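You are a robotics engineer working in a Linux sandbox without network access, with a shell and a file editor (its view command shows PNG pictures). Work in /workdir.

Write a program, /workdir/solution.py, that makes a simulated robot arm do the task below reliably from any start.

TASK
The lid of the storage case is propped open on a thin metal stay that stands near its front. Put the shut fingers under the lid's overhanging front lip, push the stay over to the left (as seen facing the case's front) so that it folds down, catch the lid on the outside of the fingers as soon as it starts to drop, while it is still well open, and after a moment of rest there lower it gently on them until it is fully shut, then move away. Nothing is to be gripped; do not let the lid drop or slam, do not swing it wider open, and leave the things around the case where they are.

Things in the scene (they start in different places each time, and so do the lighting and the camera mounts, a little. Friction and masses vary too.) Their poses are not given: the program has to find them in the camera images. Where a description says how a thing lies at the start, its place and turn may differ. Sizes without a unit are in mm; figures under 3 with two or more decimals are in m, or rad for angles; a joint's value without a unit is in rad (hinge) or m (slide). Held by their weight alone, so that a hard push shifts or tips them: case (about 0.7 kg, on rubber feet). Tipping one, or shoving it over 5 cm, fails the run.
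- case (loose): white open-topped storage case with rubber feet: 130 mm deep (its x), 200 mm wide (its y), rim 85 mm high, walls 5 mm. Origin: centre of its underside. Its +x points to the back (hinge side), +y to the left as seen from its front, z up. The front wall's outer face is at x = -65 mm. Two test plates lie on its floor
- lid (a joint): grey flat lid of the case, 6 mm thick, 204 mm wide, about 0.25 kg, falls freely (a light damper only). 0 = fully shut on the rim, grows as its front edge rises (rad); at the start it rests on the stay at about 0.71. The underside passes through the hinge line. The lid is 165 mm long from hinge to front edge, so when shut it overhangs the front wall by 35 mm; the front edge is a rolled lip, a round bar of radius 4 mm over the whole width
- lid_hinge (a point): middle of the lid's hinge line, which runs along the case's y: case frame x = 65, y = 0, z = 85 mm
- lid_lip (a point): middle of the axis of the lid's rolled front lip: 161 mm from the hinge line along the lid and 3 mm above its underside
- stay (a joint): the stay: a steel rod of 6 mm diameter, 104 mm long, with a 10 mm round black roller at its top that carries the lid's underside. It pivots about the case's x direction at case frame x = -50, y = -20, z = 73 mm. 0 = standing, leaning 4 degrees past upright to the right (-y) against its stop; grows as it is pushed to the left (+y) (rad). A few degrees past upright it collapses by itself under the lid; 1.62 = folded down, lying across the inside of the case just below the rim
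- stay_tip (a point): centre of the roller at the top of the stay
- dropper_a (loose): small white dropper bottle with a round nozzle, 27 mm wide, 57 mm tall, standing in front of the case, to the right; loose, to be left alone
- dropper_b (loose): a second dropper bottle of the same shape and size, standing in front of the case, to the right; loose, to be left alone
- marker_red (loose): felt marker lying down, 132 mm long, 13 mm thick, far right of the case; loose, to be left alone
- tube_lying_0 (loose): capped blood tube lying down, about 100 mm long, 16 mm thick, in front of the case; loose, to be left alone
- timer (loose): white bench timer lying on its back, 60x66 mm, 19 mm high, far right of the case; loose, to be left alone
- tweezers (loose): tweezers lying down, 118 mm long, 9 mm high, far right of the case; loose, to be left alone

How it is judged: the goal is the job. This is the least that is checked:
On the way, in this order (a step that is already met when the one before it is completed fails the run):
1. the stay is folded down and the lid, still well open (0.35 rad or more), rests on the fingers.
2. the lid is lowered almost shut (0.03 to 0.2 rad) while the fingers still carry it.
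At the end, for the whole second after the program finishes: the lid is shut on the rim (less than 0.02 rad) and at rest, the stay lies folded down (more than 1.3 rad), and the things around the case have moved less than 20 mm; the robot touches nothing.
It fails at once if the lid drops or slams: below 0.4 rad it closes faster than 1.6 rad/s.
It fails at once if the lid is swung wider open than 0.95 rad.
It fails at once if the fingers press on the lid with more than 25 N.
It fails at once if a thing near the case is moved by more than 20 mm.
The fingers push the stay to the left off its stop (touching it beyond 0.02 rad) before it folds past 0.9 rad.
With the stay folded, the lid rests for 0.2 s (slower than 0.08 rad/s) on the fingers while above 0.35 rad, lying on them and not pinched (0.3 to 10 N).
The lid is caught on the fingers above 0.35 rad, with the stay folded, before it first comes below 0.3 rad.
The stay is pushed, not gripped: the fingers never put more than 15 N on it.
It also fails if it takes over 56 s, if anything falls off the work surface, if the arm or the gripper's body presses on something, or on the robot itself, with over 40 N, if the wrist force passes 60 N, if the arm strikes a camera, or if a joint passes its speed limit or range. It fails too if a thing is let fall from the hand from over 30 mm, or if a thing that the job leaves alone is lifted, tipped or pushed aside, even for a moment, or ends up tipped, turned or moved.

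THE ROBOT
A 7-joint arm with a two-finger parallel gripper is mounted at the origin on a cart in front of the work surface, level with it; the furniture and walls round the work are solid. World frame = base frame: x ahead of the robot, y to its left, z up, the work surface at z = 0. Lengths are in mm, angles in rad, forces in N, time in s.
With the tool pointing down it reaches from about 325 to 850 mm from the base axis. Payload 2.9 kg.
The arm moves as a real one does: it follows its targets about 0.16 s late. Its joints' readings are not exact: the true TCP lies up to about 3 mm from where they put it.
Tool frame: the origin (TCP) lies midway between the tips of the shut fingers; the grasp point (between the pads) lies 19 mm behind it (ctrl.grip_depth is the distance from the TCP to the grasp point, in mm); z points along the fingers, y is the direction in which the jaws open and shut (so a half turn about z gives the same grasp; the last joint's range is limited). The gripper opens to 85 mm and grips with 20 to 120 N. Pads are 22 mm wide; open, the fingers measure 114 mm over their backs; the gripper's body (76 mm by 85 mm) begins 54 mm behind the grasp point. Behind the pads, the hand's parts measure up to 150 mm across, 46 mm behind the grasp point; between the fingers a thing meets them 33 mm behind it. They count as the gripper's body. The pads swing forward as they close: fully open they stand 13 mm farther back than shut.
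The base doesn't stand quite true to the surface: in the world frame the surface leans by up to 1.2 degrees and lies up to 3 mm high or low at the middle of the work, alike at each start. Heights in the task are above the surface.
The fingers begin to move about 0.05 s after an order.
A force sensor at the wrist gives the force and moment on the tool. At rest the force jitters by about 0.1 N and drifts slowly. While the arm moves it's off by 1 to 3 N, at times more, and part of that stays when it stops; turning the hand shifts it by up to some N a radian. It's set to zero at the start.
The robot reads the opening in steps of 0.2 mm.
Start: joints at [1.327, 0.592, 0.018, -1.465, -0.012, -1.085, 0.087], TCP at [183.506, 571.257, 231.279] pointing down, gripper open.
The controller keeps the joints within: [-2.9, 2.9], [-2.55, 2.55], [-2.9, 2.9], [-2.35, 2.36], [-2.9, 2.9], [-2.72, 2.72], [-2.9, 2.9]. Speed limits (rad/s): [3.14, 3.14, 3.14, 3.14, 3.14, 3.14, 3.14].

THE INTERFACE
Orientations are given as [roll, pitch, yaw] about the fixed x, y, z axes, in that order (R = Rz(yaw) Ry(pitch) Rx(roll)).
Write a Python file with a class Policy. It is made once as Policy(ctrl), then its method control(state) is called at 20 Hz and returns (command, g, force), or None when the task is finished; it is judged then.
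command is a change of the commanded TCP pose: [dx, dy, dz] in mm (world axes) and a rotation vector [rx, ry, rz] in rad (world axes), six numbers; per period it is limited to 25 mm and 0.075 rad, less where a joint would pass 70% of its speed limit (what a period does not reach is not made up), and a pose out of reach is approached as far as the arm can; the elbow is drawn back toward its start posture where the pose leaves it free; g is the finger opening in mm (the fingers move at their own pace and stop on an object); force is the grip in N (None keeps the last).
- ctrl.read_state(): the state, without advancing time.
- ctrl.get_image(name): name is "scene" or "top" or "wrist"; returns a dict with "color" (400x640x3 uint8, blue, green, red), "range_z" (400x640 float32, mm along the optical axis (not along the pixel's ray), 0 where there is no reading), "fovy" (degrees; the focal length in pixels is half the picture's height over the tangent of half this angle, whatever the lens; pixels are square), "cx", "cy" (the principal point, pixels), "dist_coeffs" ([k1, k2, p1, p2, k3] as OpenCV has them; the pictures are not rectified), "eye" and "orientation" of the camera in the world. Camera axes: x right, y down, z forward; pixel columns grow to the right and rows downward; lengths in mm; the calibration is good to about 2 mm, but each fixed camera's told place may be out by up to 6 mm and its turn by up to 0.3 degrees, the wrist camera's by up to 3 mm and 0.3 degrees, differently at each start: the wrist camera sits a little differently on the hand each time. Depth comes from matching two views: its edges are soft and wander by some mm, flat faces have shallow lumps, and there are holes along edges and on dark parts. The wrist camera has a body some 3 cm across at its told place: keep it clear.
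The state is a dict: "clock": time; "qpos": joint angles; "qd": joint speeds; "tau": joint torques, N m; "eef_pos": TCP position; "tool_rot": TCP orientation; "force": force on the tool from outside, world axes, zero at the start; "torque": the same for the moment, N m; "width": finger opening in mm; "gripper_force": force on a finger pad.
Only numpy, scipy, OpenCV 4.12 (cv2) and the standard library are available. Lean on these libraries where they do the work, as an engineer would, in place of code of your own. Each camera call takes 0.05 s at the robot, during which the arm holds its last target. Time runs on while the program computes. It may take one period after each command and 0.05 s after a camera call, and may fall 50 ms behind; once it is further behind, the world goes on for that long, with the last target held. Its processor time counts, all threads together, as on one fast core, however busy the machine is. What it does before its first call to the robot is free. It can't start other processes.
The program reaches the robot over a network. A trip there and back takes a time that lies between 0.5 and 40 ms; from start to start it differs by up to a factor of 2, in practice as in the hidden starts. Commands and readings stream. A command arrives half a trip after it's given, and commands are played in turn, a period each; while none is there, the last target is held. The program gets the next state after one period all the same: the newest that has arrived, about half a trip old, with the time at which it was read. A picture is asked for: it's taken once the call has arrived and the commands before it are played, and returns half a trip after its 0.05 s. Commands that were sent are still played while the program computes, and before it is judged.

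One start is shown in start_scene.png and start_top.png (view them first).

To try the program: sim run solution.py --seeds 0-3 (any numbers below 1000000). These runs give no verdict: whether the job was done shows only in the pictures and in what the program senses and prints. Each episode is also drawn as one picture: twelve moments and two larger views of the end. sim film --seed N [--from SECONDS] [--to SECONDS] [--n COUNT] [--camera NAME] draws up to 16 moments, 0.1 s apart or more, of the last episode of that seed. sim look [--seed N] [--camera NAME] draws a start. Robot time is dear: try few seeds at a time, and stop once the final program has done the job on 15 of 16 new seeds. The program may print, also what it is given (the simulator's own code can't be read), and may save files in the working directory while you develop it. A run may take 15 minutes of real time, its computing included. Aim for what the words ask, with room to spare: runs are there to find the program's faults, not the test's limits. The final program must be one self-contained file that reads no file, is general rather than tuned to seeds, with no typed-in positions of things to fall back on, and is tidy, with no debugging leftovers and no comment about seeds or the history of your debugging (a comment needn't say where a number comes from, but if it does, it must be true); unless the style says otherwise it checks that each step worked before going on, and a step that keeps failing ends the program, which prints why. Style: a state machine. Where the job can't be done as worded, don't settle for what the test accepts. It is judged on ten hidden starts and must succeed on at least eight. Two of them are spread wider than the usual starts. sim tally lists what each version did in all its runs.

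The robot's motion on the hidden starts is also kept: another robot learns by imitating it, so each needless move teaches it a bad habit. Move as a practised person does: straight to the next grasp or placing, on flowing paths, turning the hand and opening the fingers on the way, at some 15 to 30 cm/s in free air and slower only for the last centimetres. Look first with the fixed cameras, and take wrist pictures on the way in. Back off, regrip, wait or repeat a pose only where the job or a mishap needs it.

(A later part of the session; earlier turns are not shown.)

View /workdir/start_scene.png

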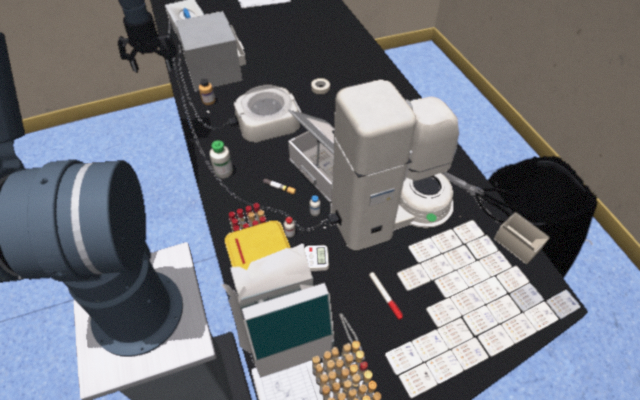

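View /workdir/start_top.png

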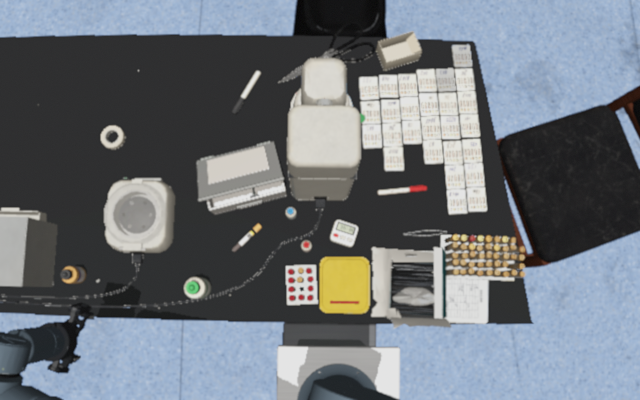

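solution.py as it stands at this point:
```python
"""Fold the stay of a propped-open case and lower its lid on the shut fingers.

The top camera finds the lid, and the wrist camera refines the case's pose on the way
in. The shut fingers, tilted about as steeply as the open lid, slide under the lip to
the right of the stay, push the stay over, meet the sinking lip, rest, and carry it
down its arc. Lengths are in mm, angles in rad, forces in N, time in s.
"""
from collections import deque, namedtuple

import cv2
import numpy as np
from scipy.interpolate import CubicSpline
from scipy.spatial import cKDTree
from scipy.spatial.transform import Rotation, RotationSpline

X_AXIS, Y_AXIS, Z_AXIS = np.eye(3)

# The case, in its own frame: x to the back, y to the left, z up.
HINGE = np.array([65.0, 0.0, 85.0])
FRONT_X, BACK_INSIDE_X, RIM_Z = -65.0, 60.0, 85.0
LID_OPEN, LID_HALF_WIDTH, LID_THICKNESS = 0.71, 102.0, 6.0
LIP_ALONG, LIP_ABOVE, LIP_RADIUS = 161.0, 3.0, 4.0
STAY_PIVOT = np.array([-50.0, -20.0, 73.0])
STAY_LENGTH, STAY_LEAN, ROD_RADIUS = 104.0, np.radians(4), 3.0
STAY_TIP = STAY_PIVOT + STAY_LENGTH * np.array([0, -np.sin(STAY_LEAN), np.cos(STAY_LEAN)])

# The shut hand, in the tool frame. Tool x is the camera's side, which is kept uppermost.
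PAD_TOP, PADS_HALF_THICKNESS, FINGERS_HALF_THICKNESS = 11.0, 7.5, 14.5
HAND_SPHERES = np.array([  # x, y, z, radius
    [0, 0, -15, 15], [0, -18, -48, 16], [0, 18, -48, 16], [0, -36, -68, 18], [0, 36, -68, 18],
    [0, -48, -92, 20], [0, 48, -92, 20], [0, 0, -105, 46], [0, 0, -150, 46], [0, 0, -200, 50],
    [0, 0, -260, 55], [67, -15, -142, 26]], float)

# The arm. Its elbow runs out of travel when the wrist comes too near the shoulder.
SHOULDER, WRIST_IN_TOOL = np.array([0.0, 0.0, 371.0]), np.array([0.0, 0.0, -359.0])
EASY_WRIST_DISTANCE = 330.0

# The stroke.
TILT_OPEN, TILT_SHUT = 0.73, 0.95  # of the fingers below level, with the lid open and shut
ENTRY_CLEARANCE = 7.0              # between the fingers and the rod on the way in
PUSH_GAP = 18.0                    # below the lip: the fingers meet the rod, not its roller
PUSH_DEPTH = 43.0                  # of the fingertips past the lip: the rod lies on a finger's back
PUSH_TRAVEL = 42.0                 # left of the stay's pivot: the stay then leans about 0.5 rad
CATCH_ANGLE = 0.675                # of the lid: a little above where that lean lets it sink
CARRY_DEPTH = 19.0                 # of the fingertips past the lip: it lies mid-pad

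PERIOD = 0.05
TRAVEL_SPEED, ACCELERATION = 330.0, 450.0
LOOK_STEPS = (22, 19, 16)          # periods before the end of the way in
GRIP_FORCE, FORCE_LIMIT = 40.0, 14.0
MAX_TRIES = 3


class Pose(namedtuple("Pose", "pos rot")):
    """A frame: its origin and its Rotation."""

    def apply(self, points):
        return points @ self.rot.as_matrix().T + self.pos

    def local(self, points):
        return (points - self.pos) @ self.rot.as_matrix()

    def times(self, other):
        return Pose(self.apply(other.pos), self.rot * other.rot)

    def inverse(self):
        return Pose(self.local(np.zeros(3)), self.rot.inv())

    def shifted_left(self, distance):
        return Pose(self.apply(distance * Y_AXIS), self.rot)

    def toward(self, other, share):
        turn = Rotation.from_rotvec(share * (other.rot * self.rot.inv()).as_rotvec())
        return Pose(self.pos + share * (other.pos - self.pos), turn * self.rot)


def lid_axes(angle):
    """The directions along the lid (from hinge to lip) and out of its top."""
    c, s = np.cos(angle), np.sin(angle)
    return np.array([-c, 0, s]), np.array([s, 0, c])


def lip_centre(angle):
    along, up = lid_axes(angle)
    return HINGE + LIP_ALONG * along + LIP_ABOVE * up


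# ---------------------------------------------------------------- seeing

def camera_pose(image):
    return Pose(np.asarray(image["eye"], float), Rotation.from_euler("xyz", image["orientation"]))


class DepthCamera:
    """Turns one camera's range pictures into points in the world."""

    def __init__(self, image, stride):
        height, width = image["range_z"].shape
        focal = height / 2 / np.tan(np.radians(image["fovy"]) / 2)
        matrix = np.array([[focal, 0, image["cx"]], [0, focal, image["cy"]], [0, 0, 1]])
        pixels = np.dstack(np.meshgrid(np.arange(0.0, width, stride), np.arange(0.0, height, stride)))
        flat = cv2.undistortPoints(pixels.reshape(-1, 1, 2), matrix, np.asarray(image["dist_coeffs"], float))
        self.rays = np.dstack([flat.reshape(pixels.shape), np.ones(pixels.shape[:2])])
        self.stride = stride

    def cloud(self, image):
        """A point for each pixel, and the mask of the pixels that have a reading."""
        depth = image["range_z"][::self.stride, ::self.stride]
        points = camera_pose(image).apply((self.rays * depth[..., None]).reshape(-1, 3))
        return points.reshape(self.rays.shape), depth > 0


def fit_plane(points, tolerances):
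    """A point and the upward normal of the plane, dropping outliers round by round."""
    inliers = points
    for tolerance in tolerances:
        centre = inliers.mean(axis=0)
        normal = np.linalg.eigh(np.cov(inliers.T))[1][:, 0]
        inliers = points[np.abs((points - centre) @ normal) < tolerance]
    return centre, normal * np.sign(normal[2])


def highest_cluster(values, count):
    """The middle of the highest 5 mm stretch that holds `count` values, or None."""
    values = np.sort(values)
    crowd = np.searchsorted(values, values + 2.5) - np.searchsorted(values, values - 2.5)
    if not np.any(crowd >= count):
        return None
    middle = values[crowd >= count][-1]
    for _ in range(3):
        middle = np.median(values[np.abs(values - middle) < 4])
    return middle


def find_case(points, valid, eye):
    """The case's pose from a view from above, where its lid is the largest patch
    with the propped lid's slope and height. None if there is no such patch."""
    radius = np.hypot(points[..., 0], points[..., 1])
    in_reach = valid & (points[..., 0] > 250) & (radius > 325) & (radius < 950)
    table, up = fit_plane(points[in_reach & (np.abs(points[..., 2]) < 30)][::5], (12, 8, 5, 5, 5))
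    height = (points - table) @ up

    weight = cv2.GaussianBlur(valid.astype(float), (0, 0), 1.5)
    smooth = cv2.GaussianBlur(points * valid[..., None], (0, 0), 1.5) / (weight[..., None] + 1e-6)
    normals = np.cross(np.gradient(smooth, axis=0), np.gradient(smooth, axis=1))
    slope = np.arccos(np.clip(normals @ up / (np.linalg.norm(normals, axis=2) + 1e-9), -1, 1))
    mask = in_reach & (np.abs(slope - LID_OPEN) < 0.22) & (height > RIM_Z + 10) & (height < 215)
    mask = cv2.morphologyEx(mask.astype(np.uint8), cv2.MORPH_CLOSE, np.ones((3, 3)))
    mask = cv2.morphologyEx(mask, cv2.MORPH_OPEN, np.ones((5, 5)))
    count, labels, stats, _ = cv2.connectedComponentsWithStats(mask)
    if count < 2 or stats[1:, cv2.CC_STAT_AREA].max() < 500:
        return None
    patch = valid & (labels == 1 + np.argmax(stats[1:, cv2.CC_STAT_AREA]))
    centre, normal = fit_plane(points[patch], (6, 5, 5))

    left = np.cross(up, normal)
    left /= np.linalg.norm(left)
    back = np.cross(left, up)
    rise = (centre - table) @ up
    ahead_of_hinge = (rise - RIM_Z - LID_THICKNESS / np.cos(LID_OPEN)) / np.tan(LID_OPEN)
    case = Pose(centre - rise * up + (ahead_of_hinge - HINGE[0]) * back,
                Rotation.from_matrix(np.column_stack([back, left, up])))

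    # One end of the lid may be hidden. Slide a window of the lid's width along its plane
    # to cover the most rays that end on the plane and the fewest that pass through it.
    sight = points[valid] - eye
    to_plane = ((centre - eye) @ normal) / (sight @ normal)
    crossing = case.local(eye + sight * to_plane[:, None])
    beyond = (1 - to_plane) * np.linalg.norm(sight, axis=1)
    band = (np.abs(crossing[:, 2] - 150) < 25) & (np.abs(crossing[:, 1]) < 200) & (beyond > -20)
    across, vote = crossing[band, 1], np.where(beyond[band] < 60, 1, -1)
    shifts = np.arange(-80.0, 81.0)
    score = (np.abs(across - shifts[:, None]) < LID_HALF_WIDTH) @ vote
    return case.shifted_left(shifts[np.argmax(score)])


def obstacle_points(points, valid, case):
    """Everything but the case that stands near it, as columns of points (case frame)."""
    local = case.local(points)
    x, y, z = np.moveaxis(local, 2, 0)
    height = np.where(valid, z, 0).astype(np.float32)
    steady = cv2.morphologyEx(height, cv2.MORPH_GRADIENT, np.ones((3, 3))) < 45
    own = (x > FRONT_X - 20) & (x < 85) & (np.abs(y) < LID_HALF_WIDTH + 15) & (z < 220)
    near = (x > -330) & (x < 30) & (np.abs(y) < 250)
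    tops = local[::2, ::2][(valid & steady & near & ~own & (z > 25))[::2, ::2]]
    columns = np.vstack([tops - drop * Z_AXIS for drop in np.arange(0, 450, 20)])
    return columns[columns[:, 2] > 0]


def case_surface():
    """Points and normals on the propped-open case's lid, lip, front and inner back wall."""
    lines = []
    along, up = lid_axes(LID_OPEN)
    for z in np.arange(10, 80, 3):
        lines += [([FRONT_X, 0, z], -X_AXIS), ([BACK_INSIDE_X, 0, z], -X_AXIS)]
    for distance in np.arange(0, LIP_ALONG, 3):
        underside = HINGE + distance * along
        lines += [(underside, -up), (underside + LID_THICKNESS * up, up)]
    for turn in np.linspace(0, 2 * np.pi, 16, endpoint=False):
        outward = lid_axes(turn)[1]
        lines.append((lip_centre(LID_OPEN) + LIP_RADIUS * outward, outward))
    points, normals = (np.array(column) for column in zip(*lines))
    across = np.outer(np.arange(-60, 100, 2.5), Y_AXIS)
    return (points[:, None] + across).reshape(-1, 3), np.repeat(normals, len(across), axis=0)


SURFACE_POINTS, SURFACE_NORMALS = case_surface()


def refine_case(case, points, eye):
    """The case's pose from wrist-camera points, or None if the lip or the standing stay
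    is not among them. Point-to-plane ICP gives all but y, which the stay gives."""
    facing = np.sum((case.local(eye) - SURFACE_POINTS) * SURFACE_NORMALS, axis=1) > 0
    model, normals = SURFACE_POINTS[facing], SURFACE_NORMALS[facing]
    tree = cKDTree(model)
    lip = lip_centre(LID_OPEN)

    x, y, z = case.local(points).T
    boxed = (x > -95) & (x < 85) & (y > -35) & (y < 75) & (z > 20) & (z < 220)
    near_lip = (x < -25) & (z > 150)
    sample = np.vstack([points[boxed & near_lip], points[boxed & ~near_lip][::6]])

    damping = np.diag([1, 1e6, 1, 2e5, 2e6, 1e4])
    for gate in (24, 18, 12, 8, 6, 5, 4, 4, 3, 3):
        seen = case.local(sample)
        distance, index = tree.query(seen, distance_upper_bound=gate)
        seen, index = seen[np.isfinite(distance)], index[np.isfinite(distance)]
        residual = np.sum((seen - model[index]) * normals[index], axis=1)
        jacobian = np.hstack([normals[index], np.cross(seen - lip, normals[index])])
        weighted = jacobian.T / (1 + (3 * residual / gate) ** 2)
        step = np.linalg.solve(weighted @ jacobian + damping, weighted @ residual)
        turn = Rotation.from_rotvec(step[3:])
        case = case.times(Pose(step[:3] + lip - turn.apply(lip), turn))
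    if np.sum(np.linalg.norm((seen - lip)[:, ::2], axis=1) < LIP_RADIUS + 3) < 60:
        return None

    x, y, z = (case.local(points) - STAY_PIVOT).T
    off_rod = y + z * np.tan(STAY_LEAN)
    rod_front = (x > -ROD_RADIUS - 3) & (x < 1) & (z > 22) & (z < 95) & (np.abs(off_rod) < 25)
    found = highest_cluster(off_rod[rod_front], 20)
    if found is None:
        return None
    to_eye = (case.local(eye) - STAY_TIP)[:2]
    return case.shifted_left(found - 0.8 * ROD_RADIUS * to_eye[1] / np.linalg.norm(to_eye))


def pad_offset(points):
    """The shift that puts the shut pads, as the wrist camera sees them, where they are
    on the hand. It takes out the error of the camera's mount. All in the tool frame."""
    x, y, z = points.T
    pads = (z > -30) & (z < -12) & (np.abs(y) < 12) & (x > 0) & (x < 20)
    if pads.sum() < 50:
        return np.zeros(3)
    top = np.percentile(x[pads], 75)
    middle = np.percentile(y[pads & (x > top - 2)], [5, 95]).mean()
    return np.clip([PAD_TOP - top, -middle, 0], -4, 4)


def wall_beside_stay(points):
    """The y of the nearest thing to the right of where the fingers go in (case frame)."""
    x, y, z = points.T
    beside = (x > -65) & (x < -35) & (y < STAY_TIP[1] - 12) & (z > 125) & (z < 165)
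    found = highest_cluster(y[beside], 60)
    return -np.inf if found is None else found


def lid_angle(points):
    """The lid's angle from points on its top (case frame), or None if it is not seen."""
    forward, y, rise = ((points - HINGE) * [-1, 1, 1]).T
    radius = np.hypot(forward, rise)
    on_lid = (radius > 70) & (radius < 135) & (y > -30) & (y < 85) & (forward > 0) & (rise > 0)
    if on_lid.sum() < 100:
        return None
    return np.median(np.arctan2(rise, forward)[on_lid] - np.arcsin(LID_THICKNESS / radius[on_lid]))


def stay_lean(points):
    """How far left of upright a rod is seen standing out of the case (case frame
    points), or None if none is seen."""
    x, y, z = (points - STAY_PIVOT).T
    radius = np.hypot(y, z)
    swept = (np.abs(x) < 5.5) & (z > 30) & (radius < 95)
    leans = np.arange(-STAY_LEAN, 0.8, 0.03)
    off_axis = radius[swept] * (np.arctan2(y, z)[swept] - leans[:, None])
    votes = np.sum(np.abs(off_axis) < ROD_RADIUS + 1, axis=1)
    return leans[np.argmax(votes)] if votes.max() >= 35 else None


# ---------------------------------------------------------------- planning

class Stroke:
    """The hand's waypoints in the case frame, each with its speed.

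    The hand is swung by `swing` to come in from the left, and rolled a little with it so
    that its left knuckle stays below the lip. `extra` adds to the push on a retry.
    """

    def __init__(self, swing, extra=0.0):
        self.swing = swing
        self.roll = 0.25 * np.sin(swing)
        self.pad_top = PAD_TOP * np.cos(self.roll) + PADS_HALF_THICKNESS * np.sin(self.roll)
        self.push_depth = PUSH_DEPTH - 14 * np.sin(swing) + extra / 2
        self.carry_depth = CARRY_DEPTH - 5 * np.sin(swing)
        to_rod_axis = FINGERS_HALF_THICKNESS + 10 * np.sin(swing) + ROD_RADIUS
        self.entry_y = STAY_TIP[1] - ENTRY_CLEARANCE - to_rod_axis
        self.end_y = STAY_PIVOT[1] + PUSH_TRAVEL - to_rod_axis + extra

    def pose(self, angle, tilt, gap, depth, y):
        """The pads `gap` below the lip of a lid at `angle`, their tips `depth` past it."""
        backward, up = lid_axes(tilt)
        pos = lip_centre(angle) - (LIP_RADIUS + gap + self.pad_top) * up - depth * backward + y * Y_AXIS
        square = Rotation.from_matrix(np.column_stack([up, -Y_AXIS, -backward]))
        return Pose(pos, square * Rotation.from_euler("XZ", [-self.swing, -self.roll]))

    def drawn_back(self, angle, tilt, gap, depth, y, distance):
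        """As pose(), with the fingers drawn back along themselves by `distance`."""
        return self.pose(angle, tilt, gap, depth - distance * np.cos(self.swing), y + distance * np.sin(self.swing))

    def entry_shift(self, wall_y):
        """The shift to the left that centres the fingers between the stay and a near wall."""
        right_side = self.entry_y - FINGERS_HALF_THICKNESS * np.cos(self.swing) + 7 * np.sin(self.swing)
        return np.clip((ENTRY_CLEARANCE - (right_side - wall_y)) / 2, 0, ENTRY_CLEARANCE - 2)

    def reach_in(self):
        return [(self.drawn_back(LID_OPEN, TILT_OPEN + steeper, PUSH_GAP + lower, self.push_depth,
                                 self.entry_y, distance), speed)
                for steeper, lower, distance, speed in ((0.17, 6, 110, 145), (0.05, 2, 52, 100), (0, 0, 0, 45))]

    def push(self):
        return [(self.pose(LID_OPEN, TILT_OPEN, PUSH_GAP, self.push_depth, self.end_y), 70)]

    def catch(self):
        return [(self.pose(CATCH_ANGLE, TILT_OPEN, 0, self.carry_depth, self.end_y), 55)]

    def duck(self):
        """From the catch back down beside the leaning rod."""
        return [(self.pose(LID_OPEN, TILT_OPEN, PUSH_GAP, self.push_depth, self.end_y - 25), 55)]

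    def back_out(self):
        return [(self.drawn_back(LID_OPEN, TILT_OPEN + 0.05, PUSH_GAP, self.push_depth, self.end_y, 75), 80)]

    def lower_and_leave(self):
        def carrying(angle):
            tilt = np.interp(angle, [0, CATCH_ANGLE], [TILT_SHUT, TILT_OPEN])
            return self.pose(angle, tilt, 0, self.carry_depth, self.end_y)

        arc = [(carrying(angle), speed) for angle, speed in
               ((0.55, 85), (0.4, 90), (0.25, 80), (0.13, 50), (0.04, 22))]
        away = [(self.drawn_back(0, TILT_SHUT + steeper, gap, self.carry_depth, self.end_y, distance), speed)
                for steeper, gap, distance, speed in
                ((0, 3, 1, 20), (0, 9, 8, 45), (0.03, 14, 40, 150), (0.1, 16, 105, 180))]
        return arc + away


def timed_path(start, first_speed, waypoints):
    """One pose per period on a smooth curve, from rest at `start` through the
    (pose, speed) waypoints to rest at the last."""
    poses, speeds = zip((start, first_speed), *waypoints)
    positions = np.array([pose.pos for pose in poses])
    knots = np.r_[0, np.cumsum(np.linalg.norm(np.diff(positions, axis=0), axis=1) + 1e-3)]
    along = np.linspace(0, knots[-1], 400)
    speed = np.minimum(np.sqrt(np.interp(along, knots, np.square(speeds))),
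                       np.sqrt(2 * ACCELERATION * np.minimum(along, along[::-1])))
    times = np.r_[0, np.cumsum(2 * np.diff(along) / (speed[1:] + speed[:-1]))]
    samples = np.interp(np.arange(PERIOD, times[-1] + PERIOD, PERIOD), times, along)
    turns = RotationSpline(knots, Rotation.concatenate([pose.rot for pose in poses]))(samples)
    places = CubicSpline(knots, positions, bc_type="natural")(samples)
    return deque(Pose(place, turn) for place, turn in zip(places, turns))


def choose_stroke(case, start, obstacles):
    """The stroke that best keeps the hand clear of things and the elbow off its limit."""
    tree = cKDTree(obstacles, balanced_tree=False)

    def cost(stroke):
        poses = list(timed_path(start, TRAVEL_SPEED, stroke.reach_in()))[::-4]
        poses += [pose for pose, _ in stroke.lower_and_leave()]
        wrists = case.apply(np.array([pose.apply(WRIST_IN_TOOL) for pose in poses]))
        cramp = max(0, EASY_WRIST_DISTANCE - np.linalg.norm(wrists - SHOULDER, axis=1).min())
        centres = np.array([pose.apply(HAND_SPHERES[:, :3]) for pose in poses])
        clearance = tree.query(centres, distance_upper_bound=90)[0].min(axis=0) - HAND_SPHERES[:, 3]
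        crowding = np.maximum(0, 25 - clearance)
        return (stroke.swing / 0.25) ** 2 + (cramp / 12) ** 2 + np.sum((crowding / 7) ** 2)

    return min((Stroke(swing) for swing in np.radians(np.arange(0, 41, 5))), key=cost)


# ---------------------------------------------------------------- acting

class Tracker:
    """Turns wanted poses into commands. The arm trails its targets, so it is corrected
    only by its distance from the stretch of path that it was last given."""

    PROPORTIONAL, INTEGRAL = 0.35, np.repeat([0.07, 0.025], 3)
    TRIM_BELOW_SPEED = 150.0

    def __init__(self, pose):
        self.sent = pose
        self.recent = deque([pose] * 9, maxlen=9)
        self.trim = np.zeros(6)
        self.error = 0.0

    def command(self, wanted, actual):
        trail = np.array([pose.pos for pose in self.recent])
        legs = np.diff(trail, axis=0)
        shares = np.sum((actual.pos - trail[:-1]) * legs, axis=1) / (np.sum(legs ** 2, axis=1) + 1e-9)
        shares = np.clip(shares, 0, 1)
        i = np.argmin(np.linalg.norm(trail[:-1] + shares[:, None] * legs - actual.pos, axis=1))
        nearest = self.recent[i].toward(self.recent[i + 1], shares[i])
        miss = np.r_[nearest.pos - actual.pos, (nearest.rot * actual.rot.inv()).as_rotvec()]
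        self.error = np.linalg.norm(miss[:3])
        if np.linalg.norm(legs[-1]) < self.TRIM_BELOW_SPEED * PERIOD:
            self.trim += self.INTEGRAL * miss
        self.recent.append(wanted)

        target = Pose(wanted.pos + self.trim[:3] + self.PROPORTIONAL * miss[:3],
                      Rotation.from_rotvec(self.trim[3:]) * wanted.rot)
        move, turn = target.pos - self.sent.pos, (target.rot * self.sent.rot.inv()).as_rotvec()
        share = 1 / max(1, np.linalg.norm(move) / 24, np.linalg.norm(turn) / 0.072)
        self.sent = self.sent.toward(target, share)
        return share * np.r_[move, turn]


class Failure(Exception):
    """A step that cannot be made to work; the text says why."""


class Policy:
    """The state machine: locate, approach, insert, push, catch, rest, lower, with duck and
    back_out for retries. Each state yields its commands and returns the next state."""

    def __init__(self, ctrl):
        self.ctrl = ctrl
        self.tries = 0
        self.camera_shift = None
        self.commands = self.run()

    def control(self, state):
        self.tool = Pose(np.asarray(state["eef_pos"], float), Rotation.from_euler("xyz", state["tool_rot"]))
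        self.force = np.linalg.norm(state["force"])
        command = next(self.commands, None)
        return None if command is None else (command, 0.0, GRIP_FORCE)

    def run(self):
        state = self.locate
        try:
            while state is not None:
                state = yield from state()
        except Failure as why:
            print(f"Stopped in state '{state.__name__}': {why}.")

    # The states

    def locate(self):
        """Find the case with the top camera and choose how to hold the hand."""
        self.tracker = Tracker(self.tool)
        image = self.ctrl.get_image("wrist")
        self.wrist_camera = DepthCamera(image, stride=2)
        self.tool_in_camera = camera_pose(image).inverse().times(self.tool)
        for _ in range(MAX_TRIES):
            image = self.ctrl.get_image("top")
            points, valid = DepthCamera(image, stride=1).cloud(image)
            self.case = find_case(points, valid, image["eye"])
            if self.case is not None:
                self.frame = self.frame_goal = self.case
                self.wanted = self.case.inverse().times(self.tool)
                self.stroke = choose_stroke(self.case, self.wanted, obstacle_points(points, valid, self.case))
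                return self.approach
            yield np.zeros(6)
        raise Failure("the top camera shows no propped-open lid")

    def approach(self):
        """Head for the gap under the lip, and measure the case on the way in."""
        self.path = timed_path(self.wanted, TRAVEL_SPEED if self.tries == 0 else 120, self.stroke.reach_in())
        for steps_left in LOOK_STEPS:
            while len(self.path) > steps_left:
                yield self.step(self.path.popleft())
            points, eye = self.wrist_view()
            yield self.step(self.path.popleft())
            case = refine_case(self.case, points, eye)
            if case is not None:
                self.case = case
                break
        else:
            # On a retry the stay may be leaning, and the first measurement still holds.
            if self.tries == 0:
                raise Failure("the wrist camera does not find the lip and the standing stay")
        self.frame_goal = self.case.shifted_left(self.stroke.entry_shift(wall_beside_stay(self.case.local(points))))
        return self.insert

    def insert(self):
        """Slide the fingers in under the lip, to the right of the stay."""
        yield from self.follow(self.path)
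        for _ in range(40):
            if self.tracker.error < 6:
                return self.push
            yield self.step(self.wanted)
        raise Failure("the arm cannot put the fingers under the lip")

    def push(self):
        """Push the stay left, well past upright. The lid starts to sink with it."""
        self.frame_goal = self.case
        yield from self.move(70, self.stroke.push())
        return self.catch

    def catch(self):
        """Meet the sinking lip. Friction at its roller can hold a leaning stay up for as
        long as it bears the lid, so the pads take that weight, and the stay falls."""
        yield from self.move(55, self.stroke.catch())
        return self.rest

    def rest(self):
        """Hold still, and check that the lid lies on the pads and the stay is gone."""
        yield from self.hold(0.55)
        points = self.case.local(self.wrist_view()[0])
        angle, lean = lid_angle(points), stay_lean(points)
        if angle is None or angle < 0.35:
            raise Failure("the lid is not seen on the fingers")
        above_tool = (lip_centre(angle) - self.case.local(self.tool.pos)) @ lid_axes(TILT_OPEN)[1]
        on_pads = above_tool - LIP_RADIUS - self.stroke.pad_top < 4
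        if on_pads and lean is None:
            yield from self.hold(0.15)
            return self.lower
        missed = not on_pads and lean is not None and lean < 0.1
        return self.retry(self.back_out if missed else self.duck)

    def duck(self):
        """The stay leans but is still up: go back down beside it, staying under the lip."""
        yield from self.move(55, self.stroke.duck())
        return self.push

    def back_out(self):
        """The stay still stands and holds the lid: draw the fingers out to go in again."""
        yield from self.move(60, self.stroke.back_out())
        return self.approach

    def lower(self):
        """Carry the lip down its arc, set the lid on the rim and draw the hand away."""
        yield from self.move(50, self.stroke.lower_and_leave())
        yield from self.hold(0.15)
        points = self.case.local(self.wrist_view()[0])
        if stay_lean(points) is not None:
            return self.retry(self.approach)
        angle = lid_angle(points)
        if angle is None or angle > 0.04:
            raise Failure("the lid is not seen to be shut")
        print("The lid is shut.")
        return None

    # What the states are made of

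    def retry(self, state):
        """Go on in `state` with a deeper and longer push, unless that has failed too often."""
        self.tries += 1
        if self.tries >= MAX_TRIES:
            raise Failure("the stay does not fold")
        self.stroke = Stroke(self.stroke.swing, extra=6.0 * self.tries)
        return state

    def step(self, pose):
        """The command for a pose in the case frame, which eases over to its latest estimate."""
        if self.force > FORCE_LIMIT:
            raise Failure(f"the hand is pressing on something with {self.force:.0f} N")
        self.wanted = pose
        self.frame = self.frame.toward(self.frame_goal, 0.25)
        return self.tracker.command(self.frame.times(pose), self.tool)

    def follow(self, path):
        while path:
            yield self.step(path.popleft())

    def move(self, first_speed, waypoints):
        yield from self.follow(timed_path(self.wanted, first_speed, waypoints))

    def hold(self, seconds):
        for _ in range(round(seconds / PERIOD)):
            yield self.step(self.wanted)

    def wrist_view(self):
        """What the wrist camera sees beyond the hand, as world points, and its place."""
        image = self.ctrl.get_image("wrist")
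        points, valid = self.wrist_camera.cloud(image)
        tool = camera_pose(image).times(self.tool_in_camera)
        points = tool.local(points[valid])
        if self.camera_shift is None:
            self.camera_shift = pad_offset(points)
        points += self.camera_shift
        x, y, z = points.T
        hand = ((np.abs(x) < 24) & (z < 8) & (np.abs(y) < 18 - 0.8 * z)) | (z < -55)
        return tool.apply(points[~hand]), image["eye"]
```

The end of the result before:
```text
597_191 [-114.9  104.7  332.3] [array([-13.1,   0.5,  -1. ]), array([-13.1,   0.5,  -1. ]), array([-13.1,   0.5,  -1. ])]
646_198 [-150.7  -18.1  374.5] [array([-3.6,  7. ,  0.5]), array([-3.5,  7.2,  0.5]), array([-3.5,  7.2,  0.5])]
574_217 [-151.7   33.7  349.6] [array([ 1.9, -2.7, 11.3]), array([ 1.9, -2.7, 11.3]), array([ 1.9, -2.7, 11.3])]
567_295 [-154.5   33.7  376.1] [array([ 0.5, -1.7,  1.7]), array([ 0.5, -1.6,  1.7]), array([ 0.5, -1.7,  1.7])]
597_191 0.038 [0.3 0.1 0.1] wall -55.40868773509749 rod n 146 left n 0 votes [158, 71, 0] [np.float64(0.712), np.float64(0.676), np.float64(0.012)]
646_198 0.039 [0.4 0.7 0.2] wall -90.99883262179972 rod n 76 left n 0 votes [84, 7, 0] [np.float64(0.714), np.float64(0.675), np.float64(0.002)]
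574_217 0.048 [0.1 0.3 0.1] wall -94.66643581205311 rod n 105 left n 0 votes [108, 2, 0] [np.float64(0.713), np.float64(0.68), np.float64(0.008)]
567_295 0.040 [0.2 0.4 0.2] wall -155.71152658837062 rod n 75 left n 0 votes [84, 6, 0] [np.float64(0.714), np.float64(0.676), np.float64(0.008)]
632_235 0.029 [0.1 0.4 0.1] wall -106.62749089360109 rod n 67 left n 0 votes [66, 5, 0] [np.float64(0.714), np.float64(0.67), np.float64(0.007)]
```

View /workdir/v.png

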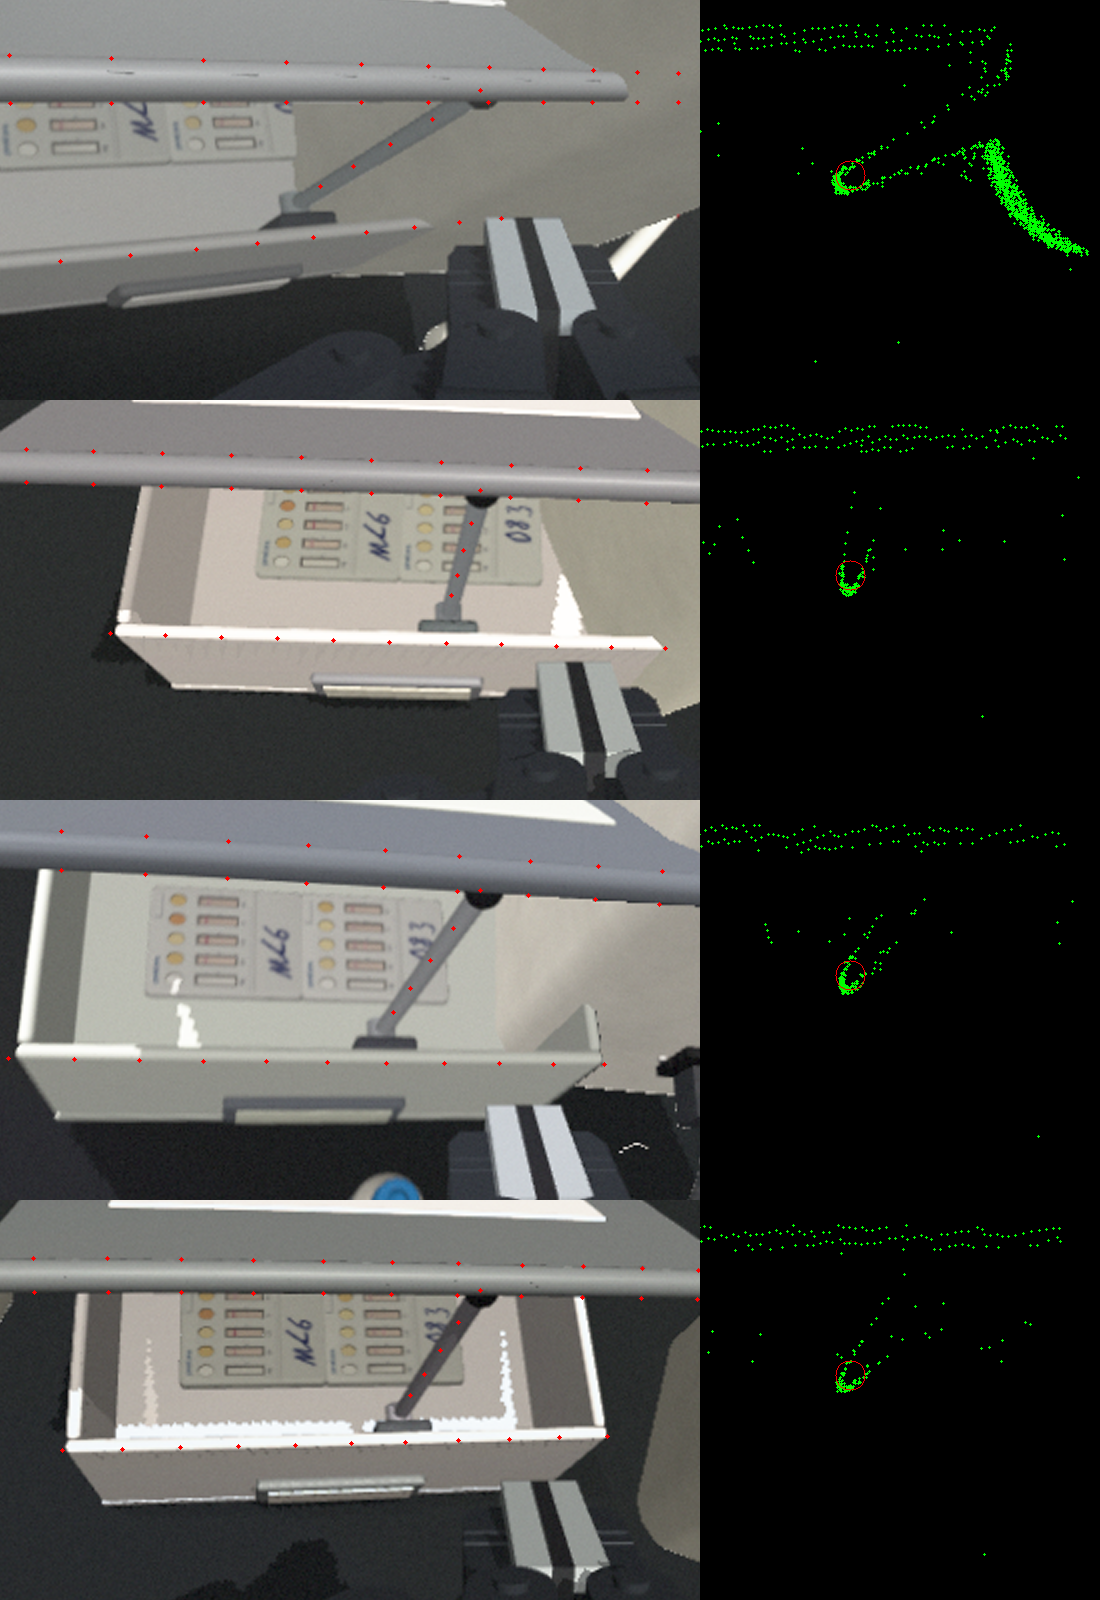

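```bash
cd /workdir; sed -i 's/votes.max() >= 35/votes.max() >= 25/' solution.py; cat solution.py dbg_tail.py > dbg.py
cat > go.sh <<'E'
for s in "$@"; do sim run dbg.py --seeds $s; done > out.txt; grep -vE "printed:|drawn|^[0-9]+ run" out.txt | sed 's/(forces smoothed.*limit)//'; python3 an2.py $(grep -o 'key [0-9_]*' out.txt | cut -d' ' -f2)
E
bash go.sh 9 16 18 22
```

View /workdir/v.png

```text
seed 9: ran (11.36 s, 0.1 s of it while the program computed)
  peaks : {'wrist_N': 2.56, 'joint_speed': 0.25}
    The lid is shut.
    key 597_186 yaw 4 swing 40 shift 3.7 tries 0
seed 16: ran (11.11 s, 0.08 s of it while the program computed)
  peaks : {'wrist_N': 3.4, 'joint_speed': 0.32}
    The lid is shut.
    key 537_207 yaw 20 swing 35 shift 0.0 tries 0
seed 18: ran (11.4 s, 0.14 s of it while the program computed)
  peaks : {'wrist_N': 2.95, 'joint_speed': 0.29}
    The lid is shut.
    key 655_200 yaw -27 swing 0 shift 0.0 tries 0
seed 22: ran (10.79 s, 0.09 s of it while the program computed)
  peaks : {'wrist_N': 3.43, 'joint_speed': 0.34}
    The lid is shut.
    key 500_285 yaw 27 swing 35 shift 0.0 tries 0
597_186 top err [12.7 -1.3  1.4] cam [ 0.4 -1.2  0. ] pics 5 q4min -1.92 T 10.0
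   err {'insert': 7.2, 'push': 3.7, 'catch': 5.2, 'rest': 4.2, 'lower': 6.9} F {'insert': 1.9, 'push': 2.6, 'catch': 1.4, 'rest': 1.7, 'lower': 3.0}
   max lid 0.688 still 0.38 max close 0.56 seat 0.24 contact z -18..-12 off-pad 0 min gap after -0.097 tip x max -86 z min 52
   lid 0.711(imp -0.100) lean -0.06981317007977318 wall -55 | lid 0.678(imp 0.679) lean None wall -60 | lid 0.007(imp -0.100) lean None wall -54
537_207 top err [-2.  -3.1  0.9] cam [2.3 0.  0. ] pics 5 q4min -2.26 T 9.7
   err {'insert': 7.0, 'push': 4.1, 'catch': 3.5, 'rest': 5.2, 'lower': 8.0} F {'insert': 1.5, 'push': 3.0, 'catch': 2.5, 'rest': 2.3, 'lower': 4.0}
   max lid 0.677 still 0.98 max close 0.60 seat 0.22 contact z -20..-11 off-pad 0 min gap after -0.062 tip x max -85 z min 54
   lid 0.713(imp -0.100) lean -0.06981317007977318 wall -156 | lid 0.668(imp 0.668) lean None wall -161 | lid 0.003(imp -0.100) lean None wall -96
655_200 top err [-0.   1.5 -6.5] cam [ 2.1 -0.5  0. ] pics 5 q4min -1.92 T 10.0
   err {'insert': 5.8, 'push': 2.6, 'catch': 4.2, 'rest': 5.8, 'lower': 9.6} F {'insert': 1.6, 'push': 1.7, 'catch': 1.3, 'rest': 1.9, 'lower': 2.5}
   max lid 0.683 still 0.78 max close 0.62 seat 0.16 contact z -20..-16 off-pad 0 min gap after -0.030 tip x max -83 z min 56
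   lid 0.715(imp -0.100) lean -0.06981317007977318 wall -102 | lid 0.677(imp 0.673) lean None wall -104 | lid 0.004(imp -0.100) lean None wall -102
500_285 top err [-0.5 -0.7 -0.8] cam [ 1.3 -0.5  0. ] pics 5 q4min -2.25 T 9.4
   err {'insert': 5.8, 'push': 3.5, 'catch': 3.7, 'rest': 4.7, 'lower': 8.5} F {'insert': 1.5, 'push': 2.1, 'catch': 2.4, 'rest': 1.9, 'lower': 4.0}
   max lid 0.678 still 0.97 max close 0.64 seat 0.16 contact z -20..-12 off-pad 0 min gap after -0.043 tip x max -86 z min 55
   lid 0.713(imp -0.100) lean -0.06981317007977318 wall -170 | lid 0.668(imp 0.670) lean None wall -190 | lid 0.004(imp -0.100) lean None wall -169
```

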